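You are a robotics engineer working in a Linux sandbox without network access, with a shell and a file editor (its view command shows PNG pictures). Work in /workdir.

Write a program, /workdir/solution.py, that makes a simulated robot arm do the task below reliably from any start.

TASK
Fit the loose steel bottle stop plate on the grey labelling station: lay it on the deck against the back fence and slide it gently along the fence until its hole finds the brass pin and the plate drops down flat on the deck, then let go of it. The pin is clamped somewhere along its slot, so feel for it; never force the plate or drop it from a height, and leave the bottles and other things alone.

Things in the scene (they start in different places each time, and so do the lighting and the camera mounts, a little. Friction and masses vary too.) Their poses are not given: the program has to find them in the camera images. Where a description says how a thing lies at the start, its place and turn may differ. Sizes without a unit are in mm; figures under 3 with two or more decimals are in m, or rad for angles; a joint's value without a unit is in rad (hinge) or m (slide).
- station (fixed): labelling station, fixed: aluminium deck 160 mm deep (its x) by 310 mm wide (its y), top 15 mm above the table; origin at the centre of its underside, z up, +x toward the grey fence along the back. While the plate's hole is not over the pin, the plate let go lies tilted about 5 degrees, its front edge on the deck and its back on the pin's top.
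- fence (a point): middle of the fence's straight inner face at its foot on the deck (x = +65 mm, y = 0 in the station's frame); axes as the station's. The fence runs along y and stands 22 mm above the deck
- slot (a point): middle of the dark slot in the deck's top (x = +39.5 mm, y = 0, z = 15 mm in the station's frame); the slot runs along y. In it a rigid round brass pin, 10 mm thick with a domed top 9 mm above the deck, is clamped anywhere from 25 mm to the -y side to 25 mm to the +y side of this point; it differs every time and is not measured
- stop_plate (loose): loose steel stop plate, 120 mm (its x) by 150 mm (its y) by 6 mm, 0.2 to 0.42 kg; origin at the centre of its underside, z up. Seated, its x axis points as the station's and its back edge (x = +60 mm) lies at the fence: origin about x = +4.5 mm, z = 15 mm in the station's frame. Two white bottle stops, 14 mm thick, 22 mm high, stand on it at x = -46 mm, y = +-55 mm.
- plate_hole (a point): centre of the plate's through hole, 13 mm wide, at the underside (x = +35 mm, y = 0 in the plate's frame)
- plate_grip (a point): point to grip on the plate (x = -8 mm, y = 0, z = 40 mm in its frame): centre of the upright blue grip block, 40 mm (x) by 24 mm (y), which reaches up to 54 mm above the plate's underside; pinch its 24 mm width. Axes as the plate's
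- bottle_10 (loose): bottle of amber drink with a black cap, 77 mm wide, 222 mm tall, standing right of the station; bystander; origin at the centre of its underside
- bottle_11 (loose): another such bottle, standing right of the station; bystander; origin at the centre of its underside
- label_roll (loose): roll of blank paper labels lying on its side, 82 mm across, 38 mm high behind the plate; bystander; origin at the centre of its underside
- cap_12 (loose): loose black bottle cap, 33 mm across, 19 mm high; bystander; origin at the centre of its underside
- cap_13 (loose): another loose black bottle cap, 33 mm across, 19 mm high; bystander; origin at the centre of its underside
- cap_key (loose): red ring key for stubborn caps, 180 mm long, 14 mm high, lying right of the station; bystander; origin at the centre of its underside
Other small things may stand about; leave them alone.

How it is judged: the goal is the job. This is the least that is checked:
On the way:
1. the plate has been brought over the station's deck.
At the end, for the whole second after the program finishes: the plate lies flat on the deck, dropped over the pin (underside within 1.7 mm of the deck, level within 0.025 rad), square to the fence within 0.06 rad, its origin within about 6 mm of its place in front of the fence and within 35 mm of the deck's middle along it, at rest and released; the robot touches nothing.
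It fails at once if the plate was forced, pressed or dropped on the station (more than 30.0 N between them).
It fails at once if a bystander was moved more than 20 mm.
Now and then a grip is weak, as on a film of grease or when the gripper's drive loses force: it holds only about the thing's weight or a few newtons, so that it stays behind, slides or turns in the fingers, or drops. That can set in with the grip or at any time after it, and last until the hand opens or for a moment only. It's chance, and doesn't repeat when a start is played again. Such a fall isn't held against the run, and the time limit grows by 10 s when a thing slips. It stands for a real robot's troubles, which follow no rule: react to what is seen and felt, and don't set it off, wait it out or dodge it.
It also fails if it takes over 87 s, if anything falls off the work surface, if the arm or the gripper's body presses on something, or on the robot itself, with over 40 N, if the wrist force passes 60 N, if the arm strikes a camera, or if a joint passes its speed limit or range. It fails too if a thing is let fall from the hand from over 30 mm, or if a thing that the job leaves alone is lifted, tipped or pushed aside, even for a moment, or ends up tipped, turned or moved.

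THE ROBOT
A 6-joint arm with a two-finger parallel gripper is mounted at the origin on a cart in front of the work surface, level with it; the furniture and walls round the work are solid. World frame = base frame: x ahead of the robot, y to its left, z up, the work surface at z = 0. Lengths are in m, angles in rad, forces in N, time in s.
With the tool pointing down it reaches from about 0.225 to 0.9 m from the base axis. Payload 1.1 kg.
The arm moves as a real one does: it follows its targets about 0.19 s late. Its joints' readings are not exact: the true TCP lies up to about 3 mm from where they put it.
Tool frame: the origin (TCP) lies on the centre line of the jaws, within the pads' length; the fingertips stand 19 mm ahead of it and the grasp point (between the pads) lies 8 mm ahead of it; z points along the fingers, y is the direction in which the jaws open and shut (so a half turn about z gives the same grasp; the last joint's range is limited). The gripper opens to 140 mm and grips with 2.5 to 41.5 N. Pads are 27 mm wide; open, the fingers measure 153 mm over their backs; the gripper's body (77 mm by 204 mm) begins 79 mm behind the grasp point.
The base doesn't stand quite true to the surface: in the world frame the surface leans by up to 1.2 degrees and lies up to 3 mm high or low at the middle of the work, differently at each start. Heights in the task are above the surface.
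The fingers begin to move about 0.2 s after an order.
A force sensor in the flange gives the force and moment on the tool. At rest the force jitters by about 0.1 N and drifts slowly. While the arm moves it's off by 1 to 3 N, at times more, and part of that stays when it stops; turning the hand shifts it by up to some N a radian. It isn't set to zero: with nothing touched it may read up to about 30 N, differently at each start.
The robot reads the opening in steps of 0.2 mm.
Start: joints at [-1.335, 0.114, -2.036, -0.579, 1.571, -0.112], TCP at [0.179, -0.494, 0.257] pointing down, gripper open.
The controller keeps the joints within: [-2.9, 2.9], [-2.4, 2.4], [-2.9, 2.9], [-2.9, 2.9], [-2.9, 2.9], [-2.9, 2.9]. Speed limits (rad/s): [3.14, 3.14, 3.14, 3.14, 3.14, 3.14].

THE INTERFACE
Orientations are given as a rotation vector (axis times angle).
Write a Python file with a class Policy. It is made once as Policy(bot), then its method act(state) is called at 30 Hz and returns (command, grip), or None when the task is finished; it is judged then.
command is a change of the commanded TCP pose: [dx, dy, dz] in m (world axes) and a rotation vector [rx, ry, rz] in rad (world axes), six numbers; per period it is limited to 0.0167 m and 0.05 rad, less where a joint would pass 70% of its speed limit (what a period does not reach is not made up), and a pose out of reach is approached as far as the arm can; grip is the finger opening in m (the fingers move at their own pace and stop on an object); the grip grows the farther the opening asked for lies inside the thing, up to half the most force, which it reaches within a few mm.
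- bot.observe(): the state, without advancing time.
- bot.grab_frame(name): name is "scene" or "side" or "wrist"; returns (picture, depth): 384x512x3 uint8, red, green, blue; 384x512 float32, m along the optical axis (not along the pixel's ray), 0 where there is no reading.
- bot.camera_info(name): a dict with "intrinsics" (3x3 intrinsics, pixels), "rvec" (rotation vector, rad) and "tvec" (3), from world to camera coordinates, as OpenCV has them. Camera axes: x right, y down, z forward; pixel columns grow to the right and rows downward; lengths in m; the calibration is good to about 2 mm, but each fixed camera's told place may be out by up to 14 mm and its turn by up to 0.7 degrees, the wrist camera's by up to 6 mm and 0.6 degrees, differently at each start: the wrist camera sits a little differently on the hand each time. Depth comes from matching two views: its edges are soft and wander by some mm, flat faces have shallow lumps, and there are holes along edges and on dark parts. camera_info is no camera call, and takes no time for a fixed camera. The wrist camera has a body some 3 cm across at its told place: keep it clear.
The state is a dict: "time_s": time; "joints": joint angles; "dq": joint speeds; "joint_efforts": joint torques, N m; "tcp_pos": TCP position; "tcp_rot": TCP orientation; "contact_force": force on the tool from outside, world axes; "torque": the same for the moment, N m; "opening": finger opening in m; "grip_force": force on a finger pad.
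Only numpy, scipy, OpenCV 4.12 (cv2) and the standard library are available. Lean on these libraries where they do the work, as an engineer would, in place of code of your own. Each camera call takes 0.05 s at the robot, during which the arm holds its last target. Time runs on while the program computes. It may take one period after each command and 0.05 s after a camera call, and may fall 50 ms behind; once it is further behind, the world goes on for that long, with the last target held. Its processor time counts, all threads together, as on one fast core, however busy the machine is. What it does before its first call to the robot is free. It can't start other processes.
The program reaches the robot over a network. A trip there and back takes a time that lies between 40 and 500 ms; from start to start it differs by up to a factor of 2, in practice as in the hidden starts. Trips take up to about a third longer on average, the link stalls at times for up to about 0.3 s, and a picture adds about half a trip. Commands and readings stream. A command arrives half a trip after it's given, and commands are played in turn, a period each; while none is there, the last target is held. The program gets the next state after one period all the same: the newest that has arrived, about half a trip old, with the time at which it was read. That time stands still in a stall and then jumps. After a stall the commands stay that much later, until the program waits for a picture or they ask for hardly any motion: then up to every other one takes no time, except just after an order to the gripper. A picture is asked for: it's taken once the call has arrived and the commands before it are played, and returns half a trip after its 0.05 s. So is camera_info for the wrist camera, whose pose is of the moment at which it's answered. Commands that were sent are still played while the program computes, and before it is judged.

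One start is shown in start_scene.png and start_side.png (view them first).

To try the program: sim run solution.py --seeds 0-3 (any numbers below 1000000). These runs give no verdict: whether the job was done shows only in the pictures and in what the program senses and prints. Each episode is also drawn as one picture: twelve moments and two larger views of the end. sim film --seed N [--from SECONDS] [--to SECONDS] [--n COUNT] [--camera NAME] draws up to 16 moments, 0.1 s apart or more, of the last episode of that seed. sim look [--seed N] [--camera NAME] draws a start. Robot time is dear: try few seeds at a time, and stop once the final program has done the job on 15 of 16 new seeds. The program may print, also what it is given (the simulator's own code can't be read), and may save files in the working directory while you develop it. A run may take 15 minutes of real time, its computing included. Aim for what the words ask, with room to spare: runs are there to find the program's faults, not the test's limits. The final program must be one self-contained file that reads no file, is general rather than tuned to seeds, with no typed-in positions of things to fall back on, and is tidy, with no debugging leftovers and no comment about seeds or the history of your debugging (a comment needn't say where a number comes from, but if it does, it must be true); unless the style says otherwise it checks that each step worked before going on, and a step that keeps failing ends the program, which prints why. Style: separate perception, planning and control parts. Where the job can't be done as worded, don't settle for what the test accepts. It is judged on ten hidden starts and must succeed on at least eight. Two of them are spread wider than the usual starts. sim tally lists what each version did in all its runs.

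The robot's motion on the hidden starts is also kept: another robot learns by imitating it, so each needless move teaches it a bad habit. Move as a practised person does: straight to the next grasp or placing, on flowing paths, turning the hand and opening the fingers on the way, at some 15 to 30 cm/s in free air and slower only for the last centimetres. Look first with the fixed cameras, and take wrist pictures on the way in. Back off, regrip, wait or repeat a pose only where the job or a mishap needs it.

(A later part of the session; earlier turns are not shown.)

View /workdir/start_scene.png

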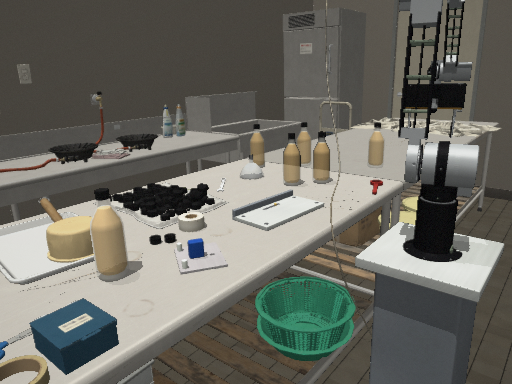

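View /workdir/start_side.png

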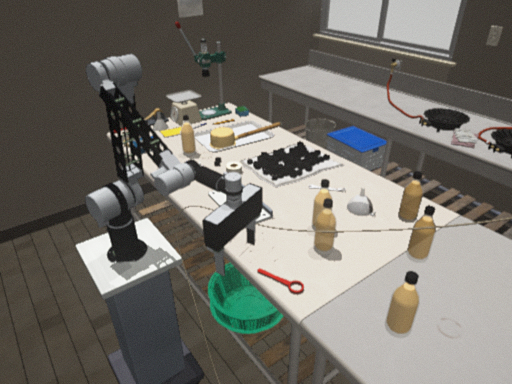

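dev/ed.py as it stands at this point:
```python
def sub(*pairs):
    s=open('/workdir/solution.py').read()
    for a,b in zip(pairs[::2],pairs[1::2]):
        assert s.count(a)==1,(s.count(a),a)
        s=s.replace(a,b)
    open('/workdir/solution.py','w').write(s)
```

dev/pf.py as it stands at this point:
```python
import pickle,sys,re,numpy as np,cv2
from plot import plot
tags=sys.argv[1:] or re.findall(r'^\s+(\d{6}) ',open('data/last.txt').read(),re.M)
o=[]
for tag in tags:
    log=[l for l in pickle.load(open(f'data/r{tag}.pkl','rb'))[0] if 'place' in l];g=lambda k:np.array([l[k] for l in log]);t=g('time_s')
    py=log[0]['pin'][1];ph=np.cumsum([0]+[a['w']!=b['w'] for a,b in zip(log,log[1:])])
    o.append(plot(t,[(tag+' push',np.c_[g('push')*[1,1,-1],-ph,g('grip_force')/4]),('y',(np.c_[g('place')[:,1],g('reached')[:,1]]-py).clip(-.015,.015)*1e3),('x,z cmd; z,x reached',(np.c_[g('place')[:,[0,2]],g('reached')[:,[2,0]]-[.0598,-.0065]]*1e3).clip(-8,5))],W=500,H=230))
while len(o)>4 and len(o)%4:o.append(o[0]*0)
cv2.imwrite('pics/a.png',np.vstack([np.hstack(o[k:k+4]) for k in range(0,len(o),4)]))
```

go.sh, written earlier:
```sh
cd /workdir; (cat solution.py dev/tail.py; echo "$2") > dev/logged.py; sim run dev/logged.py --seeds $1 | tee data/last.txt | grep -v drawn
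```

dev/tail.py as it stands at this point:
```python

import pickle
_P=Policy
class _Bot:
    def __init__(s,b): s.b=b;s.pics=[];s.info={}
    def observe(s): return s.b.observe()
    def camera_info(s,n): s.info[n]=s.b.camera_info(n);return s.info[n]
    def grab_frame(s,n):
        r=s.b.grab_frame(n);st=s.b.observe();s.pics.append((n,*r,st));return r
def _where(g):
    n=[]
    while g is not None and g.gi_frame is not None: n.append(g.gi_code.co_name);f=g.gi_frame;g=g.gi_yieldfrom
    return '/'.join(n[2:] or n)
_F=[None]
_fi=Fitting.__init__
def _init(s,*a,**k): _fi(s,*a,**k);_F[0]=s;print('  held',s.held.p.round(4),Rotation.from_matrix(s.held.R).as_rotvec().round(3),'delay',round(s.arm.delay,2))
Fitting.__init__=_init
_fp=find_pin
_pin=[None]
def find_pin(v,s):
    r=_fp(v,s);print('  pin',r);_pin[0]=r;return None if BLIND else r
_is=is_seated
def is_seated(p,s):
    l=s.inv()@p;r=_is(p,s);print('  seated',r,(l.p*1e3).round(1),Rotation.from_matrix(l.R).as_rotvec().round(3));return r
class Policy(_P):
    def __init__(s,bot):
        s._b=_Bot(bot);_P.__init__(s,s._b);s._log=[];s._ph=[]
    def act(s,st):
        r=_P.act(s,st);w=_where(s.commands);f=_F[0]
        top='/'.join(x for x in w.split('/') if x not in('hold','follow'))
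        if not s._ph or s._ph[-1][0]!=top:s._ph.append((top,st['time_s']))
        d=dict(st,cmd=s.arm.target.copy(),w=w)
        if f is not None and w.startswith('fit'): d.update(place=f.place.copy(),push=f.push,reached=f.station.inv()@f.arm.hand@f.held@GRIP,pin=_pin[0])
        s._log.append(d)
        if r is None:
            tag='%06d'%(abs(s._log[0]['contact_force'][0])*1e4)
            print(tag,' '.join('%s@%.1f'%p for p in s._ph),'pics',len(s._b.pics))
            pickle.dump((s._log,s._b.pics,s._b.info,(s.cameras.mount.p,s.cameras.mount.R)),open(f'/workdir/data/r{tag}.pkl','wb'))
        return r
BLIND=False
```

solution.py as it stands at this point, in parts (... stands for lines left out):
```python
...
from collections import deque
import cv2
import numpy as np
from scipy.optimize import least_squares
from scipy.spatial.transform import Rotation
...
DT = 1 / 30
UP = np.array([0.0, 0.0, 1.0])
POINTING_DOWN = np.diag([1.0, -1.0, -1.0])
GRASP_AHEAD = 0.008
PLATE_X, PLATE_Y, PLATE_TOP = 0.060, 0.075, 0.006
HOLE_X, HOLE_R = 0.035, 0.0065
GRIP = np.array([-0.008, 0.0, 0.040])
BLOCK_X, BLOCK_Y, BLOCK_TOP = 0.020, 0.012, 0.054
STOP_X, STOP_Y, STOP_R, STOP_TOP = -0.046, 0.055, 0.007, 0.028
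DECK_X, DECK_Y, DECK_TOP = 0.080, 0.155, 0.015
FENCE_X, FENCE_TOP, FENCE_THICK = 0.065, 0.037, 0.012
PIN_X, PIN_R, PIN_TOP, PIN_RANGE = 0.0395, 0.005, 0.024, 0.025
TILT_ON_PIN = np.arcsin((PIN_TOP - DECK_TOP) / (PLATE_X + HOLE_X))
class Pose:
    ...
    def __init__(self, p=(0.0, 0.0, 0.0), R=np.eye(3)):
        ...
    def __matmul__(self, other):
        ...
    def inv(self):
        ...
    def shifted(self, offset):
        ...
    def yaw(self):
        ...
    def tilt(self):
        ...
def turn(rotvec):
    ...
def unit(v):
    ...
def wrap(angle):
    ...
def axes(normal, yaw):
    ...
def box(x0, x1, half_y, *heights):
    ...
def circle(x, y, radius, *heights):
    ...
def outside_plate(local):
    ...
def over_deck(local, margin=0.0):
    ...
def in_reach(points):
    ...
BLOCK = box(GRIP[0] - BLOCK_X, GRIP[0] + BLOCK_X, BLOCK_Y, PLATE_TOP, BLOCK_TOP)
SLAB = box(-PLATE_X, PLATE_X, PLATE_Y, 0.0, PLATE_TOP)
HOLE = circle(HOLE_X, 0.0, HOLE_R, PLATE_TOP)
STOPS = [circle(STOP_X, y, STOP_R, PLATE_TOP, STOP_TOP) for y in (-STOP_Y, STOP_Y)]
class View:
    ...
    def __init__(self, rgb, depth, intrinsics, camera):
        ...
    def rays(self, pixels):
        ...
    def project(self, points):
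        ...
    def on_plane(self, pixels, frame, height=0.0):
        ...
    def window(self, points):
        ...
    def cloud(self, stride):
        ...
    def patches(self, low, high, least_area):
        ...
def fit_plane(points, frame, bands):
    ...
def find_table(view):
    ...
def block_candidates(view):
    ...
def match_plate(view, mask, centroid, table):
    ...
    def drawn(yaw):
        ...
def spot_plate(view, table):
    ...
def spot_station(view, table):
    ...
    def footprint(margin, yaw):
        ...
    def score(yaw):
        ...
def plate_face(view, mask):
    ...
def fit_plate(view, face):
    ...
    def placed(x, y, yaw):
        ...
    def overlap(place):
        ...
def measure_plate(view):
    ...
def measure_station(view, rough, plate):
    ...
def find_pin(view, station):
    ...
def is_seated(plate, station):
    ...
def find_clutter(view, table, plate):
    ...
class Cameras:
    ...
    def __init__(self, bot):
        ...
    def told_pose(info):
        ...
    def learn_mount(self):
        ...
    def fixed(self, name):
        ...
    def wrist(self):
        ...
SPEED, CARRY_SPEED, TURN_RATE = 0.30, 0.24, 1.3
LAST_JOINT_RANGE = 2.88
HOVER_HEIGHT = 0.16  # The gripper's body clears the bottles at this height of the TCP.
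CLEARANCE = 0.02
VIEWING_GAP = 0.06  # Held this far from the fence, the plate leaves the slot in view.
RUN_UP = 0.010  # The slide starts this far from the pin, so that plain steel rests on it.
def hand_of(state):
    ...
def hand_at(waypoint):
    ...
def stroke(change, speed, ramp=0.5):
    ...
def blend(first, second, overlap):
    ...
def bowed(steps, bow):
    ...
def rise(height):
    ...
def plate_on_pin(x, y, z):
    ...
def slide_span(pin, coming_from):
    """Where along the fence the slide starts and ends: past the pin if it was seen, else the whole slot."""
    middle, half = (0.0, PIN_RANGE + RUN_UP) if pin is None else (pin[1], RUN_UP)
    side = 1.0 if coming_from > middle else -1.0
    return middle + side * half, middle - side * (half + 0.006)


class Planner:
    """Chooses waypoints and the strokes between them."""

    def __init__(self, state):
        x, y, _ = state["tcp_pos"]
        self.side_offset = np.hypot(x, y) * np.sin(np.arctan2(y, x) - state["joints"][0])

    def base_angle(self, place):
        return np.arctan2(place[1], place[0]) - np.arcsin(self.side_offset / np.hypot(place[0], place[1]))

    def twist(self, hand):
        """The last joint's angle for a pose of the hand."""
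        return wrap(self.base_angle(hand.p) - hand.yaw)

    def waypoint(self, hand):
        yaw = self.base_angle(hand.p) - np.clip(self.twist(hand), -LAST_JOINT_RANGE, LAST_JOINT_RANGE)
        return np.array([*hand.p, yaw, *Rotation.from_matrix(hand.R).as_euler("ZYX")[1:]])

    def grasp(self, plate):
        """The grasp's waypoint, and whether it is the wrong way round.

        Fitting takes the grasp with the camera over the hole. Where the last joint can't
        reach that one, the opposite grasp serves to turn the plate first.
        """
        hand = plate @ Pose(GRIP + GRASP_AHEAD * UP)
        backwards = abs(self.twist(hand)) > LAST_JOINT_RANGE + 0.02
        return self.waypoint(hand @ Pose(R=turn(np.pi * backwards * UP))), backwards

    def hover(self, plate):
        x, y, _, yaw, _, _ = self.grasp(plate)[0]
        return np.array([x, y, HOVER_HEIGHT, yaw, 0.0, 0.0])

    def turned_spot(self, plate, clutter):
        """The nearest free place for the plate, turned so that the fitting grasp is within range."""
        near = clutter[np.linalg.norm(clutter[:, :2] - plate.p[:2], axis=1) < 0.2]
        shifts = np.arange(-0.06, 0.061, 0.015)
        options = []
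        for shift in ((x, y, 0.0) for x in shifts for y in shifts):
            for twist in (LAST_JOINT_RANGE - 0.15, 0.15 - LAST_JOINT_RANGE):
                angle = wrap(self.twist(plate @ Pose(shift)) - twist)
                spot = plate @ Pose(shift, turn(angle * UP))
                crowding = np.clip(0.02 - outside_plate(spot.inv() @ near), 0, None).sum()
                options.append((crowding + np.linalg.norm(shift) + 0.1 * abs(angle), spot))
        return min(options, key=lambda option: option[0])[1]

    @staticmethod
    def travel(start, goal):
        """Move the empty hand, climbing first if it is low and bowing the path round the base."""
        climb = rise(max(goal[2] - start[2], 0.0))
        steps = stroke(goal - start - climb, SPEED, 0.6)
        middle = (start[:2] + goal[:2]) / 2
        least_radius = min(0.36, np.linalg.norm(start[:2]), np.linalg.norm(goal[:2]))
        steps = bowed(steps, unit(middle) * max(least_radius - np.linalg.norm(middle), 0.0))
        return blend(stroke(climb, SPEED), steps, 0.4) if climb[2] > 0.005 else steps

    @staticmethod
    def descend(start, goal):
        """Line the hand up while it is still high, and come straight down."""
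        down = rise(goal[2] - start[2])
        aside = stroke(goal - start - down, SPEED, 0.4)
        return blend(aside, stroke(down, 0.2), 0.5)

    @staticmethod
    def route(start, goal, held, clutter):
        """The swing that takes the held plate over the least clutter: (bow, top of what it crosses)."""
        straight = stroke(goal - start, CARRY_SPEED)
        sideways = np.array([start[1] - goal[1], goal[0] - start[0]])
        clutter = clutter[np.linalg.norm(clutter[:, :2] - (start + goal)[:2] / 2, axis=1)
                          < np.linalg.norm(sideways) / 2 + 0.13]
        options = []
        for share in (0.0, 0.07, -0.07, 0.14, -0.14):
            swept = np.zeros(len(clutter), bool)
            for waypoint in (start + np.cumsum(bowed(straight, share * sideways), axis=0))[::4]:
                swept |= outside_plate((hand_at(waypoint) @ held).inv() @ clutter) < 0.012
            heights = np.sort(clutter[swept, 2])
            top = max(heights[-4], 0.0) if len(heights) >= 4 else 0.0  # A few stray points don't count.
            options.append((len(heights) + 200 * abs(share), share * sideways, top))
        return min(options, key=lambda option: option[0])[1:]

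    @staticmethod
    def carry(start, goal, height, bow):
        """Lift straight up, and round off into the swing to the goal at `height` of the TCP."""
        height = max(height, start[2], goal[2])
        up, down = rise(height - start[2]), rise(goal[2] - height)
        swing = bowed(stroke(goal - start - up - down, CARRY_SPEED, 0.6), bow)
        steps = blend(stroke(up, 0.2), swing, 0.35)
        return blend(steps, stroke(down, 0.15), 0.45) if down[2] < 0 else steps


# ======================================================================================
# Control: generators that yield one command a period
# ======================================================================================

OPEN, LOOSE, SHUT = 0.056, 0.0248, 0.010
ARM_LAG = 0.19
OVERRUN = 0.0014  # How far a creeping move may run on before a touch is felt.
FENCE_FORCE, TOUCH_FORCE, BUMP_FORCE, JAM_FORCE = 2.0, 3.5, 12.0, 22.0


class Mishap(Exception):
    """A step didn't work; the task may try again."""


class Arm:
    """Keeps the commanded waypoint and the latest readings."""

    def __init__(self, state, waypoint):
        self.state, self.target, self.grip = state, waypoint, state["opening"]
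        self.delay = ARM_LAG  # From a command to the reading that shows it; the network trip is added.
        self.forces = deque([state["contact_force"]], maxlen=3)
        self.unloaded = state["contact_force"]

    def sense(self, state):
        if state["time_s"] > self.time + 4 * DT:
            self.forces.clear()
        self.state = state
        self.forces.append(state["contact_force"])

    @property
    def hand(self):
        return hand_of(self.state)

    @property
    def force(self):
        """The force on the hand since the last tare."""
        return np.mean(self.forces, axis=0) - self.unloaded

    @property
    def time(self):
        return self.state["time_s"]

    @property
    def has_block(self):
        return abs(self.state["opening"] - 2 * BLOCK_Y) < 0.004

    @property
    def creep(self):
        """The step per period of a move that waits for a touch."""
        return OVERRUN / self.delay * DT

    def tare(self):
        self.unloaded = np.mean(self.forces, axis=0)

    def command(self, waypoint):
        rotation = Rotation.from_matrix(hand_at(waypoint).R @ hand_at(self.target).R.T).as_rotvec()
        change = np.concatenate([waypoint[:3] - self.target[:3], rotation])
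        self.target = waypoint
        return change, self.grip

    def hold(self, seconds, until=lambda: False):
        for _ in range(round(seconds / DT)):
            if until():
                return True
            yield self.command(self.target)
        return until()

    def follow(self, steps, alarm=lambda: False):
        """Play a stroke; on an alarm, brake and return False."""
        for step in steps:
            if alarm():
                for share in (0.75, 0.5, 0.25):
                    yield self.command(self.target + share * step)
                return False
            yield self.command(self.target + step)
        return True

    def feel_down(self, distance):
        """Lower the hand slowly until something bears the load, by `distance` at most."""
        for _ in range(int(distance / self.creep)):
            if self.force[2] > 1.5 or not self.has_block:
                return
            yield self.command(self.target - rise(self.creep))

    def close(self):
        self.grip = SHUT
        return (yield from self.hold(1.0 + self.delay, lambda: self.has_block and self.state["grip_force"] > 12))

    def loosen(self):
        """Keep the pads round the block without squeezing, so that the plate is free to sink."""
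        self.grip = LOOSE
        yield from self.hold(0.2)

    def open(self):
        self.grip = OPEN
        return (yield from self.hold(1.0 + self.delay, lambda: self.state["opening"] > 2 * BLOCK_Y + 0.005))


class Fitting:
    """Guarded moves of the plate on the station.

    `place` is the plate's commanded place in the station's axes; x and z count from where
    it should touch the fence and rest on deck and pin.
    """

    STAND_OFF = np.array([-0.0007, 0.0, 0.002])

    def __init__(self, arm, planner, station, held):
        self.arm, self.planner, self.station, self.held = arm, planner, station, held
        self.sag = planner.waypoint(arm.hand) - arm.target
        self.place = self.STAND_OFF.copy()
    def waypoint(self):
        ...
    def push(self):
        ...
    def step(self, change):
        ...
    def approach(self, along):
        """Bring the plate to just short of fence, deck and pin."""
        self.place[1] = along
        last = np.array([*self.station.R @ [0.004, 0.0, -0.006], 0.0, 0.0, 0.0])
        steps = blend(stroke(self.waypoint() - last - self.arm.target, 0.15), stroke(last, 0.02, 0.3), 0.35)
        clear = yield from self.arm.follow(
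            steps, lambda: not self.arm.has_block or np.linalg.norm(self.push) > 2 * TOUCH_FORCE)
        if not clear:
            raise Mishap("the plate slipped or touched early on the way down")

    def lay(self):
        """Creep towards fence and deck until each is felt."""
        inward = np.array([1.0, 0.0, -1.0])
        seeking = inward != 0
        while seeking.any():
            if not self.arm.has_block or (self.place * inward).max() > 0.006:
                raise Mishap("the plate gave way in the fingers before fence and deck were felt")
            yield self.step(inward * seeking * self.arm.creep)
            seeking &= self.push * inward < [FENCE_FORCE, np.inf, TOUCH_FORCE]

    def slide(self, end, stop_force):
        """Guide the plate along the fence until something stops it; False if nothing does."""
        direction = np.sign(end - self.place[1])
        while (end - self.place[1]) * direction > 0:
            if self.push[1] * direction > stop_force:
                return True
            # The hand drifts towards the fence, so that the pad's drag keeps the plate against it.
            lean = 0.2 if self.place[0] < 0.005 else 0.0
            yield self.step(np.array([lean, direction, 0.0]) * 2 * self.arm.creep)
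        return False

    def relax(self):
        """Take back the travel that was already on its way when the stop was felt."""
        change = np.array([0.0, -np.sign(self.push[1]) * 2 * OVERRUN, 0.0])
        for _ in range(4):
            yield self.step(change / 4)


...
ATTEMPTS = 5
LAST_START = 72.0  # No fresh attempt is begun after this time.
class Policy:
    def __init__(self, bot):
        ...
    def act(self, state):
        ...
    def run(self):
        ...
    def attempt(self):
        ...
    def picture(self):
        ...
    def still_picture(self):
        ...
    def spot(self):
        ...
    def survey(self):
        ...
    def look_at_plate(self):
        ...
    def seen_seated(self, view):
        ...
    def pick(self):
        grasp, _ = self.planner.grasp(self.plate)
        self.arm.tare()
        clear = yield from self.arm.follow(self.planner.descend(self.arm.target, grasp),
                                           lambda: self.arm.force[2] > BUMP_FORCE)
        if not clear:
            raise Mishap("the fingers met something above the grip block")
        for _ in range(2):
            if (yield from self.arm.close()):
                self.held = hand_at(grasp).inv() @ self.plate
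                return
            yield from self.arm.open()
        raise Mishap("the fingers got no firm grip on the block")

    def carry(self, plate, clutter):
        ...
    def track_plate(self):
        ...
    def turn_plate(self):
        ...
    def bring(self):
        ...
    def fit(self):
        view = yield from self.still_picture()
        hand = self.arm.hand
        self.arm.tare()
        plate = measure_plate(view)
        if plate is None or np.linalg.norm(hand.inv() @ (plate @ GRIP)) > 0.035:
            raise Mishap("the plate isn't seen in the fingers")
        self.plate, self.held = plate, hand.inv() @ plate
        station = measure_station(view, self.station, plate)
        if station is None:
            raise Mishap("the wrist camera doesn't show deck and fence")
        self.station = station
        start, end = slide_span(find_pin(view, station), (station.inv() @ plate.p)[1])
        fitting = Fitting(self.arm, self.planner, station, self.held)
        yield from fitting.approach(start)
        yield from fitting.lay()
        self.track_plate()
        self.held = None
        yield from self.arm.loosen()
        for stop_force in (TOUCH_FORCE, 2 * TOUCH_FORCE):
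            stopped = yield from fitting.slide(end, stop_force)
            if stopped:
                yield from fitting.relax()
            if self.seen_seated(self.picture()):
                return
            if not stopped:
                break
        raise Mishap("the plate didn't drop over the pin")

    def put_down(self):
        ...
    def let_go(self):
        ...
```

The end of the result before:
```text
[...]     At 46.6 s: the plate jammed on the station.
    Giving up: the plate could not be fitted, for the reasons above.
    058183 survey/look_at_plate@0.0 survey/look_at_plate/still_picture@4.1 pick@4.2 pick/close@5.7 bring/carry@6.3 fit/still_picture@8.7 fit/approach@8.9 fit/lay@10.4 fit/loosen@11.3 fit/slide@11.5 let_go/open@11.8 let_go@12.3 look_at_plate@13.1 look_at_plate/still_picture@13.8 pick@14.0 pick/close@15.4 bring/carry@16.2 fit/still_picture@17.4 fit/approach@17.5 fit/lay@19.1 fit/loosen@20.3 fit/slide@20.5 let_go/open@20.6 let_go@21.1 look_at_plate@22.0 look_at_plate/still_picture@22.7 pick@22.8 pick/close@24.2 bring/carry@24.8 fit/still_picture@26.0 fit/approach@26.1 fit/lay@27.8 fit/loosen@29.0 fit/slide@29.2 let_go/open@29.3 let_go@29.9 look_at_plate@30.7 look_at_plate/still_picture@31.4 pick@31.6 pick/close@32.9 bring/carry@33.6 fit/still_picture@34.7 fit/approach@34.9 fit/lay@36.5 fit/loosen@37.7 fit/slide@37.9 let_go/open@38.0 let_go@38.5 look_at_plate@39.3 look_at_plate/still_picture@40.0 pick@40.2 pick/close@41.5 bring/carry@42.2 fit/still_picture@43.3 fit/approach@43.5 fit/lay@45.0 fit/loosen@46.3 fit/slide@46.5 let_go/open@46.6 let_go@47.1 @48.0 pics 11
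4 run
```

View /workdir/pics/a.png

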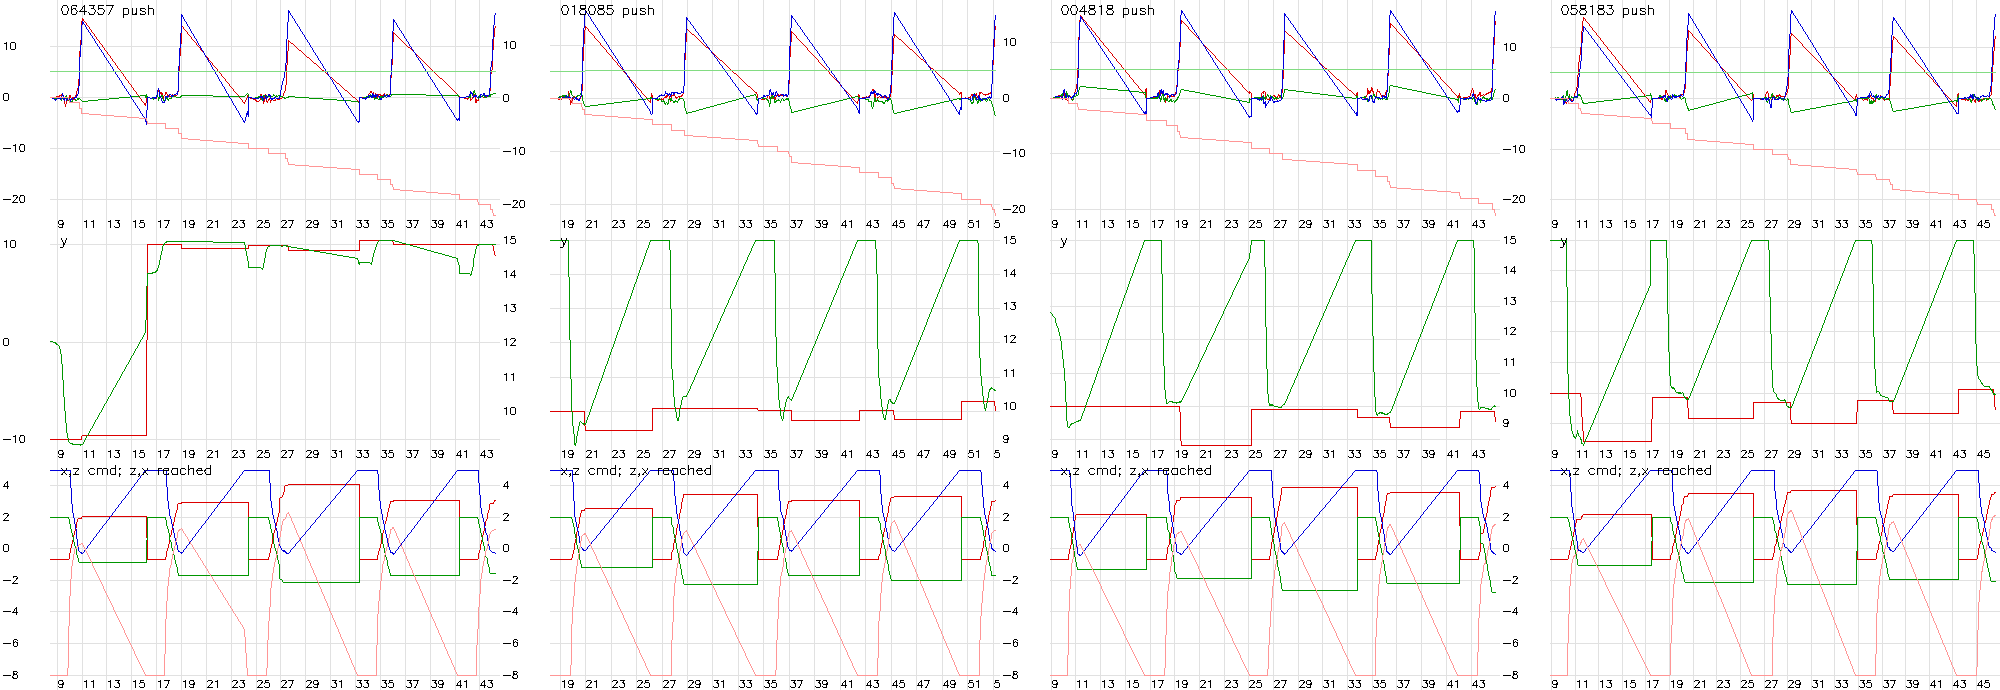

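```bash
cd /workdir; cat > dev/t6.py <<'E'
import pickle,sys,numpy as np
np.set_printoptions(precision=2,suppress=True,linewidth=200,floatmode='fixed')
tag,t0,t1=sys.argv[1].split(',')
log=pickle.load(open(f'data/r{tag}.pkl','rb'))[0];f0=None
for l in log[::int(sys.argv[2])]:
    if float(t0)<l['time_s']<float(t1):
        if f0 is None:f0=l['contact_force']
        print('%.2f'%l['time_s'],l['w'][:14],l['contact_force']-f0,'%.1f %.1f'%(l['opening']*1e3,l['grip_force']),*((l['place']*1e3,(l['reached']-[-.0065,0,.0598])*1e3) if 'place' in l else ()))
E
python3 dev/t6.py 004818,10.2,12 2; echo; python3 dev/t6.py 004818,26.5,28.7 2;echo;  python3 dev/t6.py 064357,9.8,11.7 2
```

```text
10.28 fit/approach/f [0.00 0.00 0.00] 23.8 20.7 [-0.70 15.13  2.00] [-10.86  14.74  11.14]
10.34 fit/approach/f [-0.18  0.61  0.51] 23.8 20.7 [-0.70 15.13  2.00] [-7.41 14.55  8.64]
10.41 fit/lay [-0.57  0.33  0.55] 23.8 20.7 [-0.56 15.13  1.86] [-5.08 14.49  6.88]
10.47 fit/lay [-0.83  0.42 -0.07] 23.8 20.7 [-0.27 15.13  1.57] [-3.51 14.50  5.59]
10.55 fit/lay [-0.33  0.73  0.30] 23.8 20.7 [ 0.02 15.13  1.28] [-2.25 14.57  4.43]
10.61 fit/lay [-0.25  0.23  0.17] 23.8 20.7 [ 0.31 15.13  0.99] [-1.56 14.60  3.63]
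10.68 fit/lay [0.16 1.08 0.34] 23.8 20.7 [ 0.60 15.13  0.70] [-1.02 14.62  2.90]
10.72 fit/lay [-0.09  1.16  0.45] 23.8 20.7 [ 0.89 15.13  0.41] [-0.74 14.63  2.51]
10.81 fit/lay [-0.29  0.75  0.61] 23.8 20.7 [ 1.18 15.13  0.12] [-0.29 14.62  2.07]
10.88 fit/lay [-1.57  0.57  0.84] 23.8 20.7 [ 1.46 15.13 -0.16] [-0.07 14.65  1.69]
10.92 fit/lay [-1.39  0.46  1.07] 23.8 20.7 [ 1.75 15.13 -0.45] [-0.04 14.65  1.37]
11.00 fit/lay [-2.06  0.61  0.91] 23.8 20.7 [ 2.04 15.13 -0.74] [ 0.03 14.66  0.74]
11.07 fit/lay [-3.26  0.67  1.43] 23.8 20.7 [ 2.19 15.13 -1.03] [ 0.09 14.68  0.25]
11.15 fit/lay [-6.70  1.40  4.83] 23.8 20.7 [ 2.19 15.13 -1.32] [ 0.17 14.69 -0.29]
11.21 fit/loosen/hol [-10.60   1.25   9.74] 23.8 20.7 [ 2.19 15.13 -1.32] [ 0.22 14.70 -0.36]
11.28 fit/loosen/hol [-13.70   1.70  13.09] 23.8 20.7 [ 2.19 15.13 -1.32] [ 0.25 14.70 -0.38]
11.34 fit/loosen/hol [-17.05   1.58  16.63] 23.8 20.7 [ 2.19 15.13 -1.32] [ 0.27 14.71 -0.42]
11.41 let_go/open/ho [-19.79   1.65  19.99] 23.8 20.7
11.47 let_go/open/ho [-22.26   1.41  22.38] 24.0 20.7
11.53 let_go/open/ho [-21.98   1.54  22.10] 23.8 20.7
11.61 let_go/open/ho [-2.14  0.88  3.34] 24.4 0.0
11.68 let_go/open/ho [-0.71 -0.07  3.32] 24.7 0.0
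11.73 let_go/open/ho [-0.23  0.41  3.50] 24.7 0.0
11.81 let_go/open/ho [0.02 0.13 3.84] 28.4 0.0
11.88 let_go/follow [0.02 0.35 3.80] 39.8 0.0
11.94 let_go/follow [-0.09  0.23  3.86] 51.3 0.0

26.59 fit/approach/f [0.00 0.00 0.00] 24.0 20.7 [-0.70 15.03  2.00] [-7.18 15.39  7.80]
26.64 fit/approach/f [ 0.15 -0.12  0.22] 24.0 20.7 [-0.70 15.03  2.00] [-5.93 15.23  6.92]
26.73 fit/lay [-0.92  0.00  0.18] 24.0 20.7 [-0.41 15.03  1.71] [-4.80 15.16  6.22]
26.78 fit/lay [-0.38 -0.03  1.04] 24.0 20.7 [-0.12 15.03  1.42] [-4.19 15.17  5.75]
26.85 fit/lay [-0.45 -0.08  0.74] 24.0 20.7 [ 0.17 15.03  1.13] [-3.58 15.17  4.87]
26.91 fit/lay [-0.48  0.21  0.37] 24.0 20.7 [ 0.45 15.03  0.85] [-2.93 15.18  4.05]
26.98 fit/lay [-0.81  0.56 -0.14] 24.0 20.7 [ 0.74 15.03  0.56] [-2.25 15.16  3.08]
27.05 fit/lay [-0.27  0.38  0.14] 24.0 20.7 [ 1.03 15.03  0.27] [-1.86 15.14  2.45]
27.12 fit/lay [-0.61  0.36  0.03] 24.0 20.7 [ 1.32 15.03 -0.02] [-1.50 15.13  2.08]
27.19 fit/lay [-0.13  0.17 -0.03] 24.0 20.7 [ 1.61 15.03 -0.31] [-1.08 15.12  1.79]
27.26 fit/lay [-0.51  0.63  0.36] 24.0 20.7 [ 1.90 15.03 -0.60] [-0.74 15.13  1.53]
27.32 fit/lay [-0.57  0.35  0.39] 24.0 20.7 [ 2.19 15.03 -0.89] [-0.43 15.12  1.24]
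27.39 fit/lay [-0.78  0.46  0.09] 24.0 20.7 [ 2.47 15.03 -1.17] [-0.12 15.11  0.94]
27.46 fit/lay [-0.61  0.03  0.20] 24.0 20.7 [ 2.76 15.03 -1.46] [ 0.17 15.11  0.63]
27.53 fit/lay [-0.49 -0.05  0.32] 24.0 20.7 [ 3.05 15.03 -1.75] [ 0.50 15.10  0.29]
27.59 fit/lay [-0.61 -0.05  0.41] 24.0 20.7 [ 3.34 15.03 -2.04] [ 0.75 15.11  0.03]
27.65 fit/lay [-1.24  0.13  2.25] 24.0 20.7 [ 3.63 15.03 -2.33] [ 1.06 15.12 -0.15]
27.70 fit/lay [-1.89  0.61  3.47] 24.0 20.7 [ 3.92 15.03 -2.62] [ 1.45 15.16 -0.15]
27.79 fit/loosen/hol [-7.58  0.90 10.83] 23.8 20.7 [ 3.92 15.03 -2.62] [ 1.58 15.19 -0.26]
27.86 fit/loosen/hol [-10.80   1.06  14.17] 23.8 20.7 [ 3.92 15.03 -2.62] [ 1.62 15.21 -0.31]
27.93 fit/loosen/hol [-13.78   1.08  17.24] 23.8 20.7 [ 3.92 15.03 -2.62] [ 1.67 15.20 -0.33]
27.99 let_go/open/ho [-16.39   1.22  20.31] 23.8 20.7
28.06 let_go/open/ho [-20.65   1.12  24.79] 23.8 20.7
28.12 let_go/open/ho [-22.68   1.20  27.00] 23.8 20.7
28.19 let_go/open/ho [-23.74   1.24  28.62] 23.8 20.7
28.26 let_go/open/ho [1.27 0.41 3.98] 24.5 0.0
28.32 let_go/open/ho [-0.26 -0.15  3.60] 24.7 0.0
28.36 let_go/open/ho [-0.14  0.21  3.67] 24.7 0.0
28.45 let_go/open/ho [-0.16  0.50  3.30] 28.4 0.0
28.52 let_go/follow [-0.08  0.19  3.41] 41.6 0.0
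28.59 let_go/follow [-0.14  0.15  3.25] 52.2 0.0
28.66 let_go/follow [ 0.28 -0.07  3.27] 55.0 0.0

9.84 fit/approach/f [0.00 0.00 0.00] 24.0 20.7 [-0.70  5.50  2.00] [-8.46  5.82  9.56]
9.93 fit/approach/f [-0.11 -0.07 -0.77] 24.0 20.7 [-0.70  5.50  2.00] [-5.38  5.36  7.37]
9.99 fit/lay [-0.85  0.30 -1.05] 24.0 20.7 [-0.47  5.50  1.77] [-3.76  5.22  5.95]
10.04 fit/lay [-0.56  0.36 -0.89] 24.0 20.7 [-0.24  5.50  1.54] [-2.89  5.17  5.02]
10.09 fit/lay [-0.03  0.13 -0.42] 24.0 20.7 [-0.01  5.50  1.31] [-2.17  5.15  4.20]
10.18 fit/lay [-0.04  0.22 -0.74] 24.0 20.7 [0.22 5.50 1.08] [-1.25  5.11  3.00]
10.26 fit/lay [-0.59 -0.13 -0.83] 24.0 20.7 [0.45 5.50 0.85] [-0.79  5.08  2.39]
10.32 fit/lay [-0.07 -0.25 -0.39] 24.0 20.7 [0.68 5.50 0.62] [-0.46  5.06  2.06]
10.36 fit/lay [-0.17 -0.63 -0.44] 24.0 20.7 [0.91 5.50 0.39] [-0.30  5.06  1.93]
10.45 fit/lay [-1.03  0.34 -0.49] 24.0 20.7 [1.14 5.50 0.16] [0.02 5.04 1.55]
10.52 fit/lay [-1.19  0.20 -0.34] 24.0 20.7 [ 1.37  5.50 -0.07] [0.05 5.03 1.13]
10.58 fit/lay [-1.83  0.21  0.09] 24.0 20.7 [ 1.60  5.50 -0.30] [0.11 5.02 0.73]
10.66 fit/lay [-2.08 -0.01  0.41] 24.0 20.7 [ 1.83  5.50 -0.53] [0.16 5.01 0.28]
10.72 fit/lay [-4.20  0.53  1.62] 24.0 20.7 [ 1.94  5.50 -0.75] [ 0.19  5.00 -0.10]
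10.79 fit/loosen/hol [-8.82  1.69  6.89] 24.0 20.7 [ 1.94  5.50 -0.87] [ 0.26  4.99 -0.18]
10.86 fit/loosen/hol [-10.81   2.29   9.40] 24.0 20.7 [ 1.94  5.50 -0.87] [ 0.29  4.98 -0.21]
10.93 fit/loosen/hol [-13.54   3.00  12.25] 24.0 20.7 [ 1.94  5.50 -0.87] [ 0.32  4.99 -0.25]
10.97 fit/slide [-15.09   3.50  14.29] 24.0 20.7 [ 1.99  5.73 -0.87] [ 0.34  4.99 -0.27]
11.06 let_go/open/ho [-17.53   3.87  17.16] 24.0 20.7
11.12 let_go/open/ho [-18.54   4.24  18.04] 24.0 20.7
11.18 let_go/open/ho [-1.85  0.71  1.72] 24.2 0.0
11.25 let_go/open/ho [ 0.02 -0.34  3.91] 24.7 0.0
11.31 let_go/open/ho [-0.58 -0.52  3.34] 24.7 0.0
11.39 let_go/open/ho [-0.54 -0.35  3.39] 24.7 0.0
11.45 let_go/open/ho [-0.45 -0.37  2.83] 25.6 0.0
11.52 let_go/follow [-0.38 -0.20  3.05] 35.1 0.0
11.59 let_go/follow [-0.31  0.07  3.57] 49.4 0.0
11.64 let_go/follow [-0.41 -0.44  4.07] 53.8 0.0
```

```bash
cd /workdir/dev; python3 - <<'E'
from ed import sub
s=open('../solution.py').read()
def between(a,b): i=s.index(a);return s[i:s.index(b,i)]
sub("[-0.0007, 0.0, 0.002]","[0.0, 0.0, 0.0012]",
between('    def lay(self)','    def slide(self'),'''    def lay(self):
        """Creep down until the deck bears the plate, leaning lightly on the fence meanwhile."""
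        while -self.push[2] < BEARING_FORCE:
            if not self.arm.has_block or self.place[2] < -0.005:
                raise Mishap("the plate gave way in the fingers before the deck was felt")
            yield self.step(np.array([self.push[0] < FENCE_FORCE, 0.0, -1.0]) * self.arm.creep(DECK_OVERRUN))

''',
between('OVERRUN = 0.0014','\n\nclass Mishap'),'''FENCE_FORCE, BEARING_FORCE, STOP_FORCE, BUMP_FORCE, JAM_FORCE = 1.5, 2.0, 3.0, 7.0, 22.0
# How far a guarded move may run on before a touch is felt. The arm is stiff downwards, soft sideways.
DECK_OVERRUN, SLIDE_OVERRUN = 0.0005, 0.003
''',
between('    @property\n    def creep','    def tare'),'''    def creep(self, overrun):
        """The step per period of a move that may run on by `overrun` before a touch is felt."""
        return overrun / self.delay * DT

''',
'''        for _ in range(int(distance / self.creep)):
            if self.force[2] > 1.5 or''','''        step = self.creep(1.5 * DECK_OVERRUN)
        for _ in range(int(distance / step)):
            if self.force[2] > 0.75 * BEARING_FORCE or''',
"rise(self.creep)","rise(step)",
"* 2 * self.arm.creep)","* self.arm.creep(SLIDE_OVERRUN))",
"* 2 * OVERRUN,","* SLIDE_OVERRUN,",
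"> 2 * TOUCH_FORCE)\n        if","> BUMP_FORCE)\n        if",
"(TOUCH_FORCE, 2 * TOUCH_FORCE)","(STOP_FORCE, 2 * STOP_FORCE)",
"        yield from self.hold(0.2)\n",'''        return (yield from self.hold(1.0 + self.delay, lambda: self.state["grip_force"] < 2.0))\n''',
"        yield from self.arm.loosen()\n",'''        if not (yield from self.arm.loosen()):
            raise Mishap("the plate is wedged between the fingers")
''',
"[0.004, 0.0, -0.006]","[0.004, 0.0, -0.005]")
t=open('tail.py').read().replace("for p in s._ph)","for p in s._ph if p[0].split('/')[-1] in('pick','carry','approach','lay','slide','open'))").replace("'%s@%.1f'%p ","'%s@%.1f'%(p[0].split('/')[-1],p[1]) ")
open('tail.py','w').write(t)
E
cd ..; bash dev/go.sh 2-3 "ATTEMPTS=2"; python3 dev/pf.py
```

View /workdir/pics/a.png

```text
seed 2: ran (16.63 s, 0.2 s of it while the program computed)
  peaks (forces smoothed over 0.04 s; joint_speed as a share of its limit): {'wrist_N': 9.8, 'joint_speed': 0.27}
  printed:
      pin [0.03952774 0.00482   ]
      held [ 0.007  -0.001  -0.0496] [-0.001  0.004 -0.001] delay 0.32
      seated True [ 3.6  3.2 15. ] [ 0.    -0.     0.006]
      seated True [ 3.2  3.9 15. ] [0.    0.    0.014]
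    Done: the plate lies flat over the pin.
    004818 pick@4.4 carry@6.3 approach@8.9 lay@10.3 slide@11.6 open@13.4 pics 5
seed 3: ran (17.69 s, 0.2 s of it while the program computed)
  peaks (forces smoothed over 0.04 s; joint_speed as a share of its limit): {'wrist_N': 12.44, 'joint_speed': 0.24}
  printed:
      pin [0.03964818 0.00226717]
      held [ 0.0068 -0.0001 -0.0496] [ 0.002  0.003 -0.001] delay 0.42
      seated True [ 3.2 11.  15. ] [ 0.    -0.     0.002]
      seated True [ 3.2  0.6 15. ] [-0.     0.001 -0.003]
    Done: the plate lies flat over the pin.
    058183 pick@4.2 carry@6.3 approach@8.9 lay@10.4 slide@11.9 open@14.0 pics 5
2 run
```

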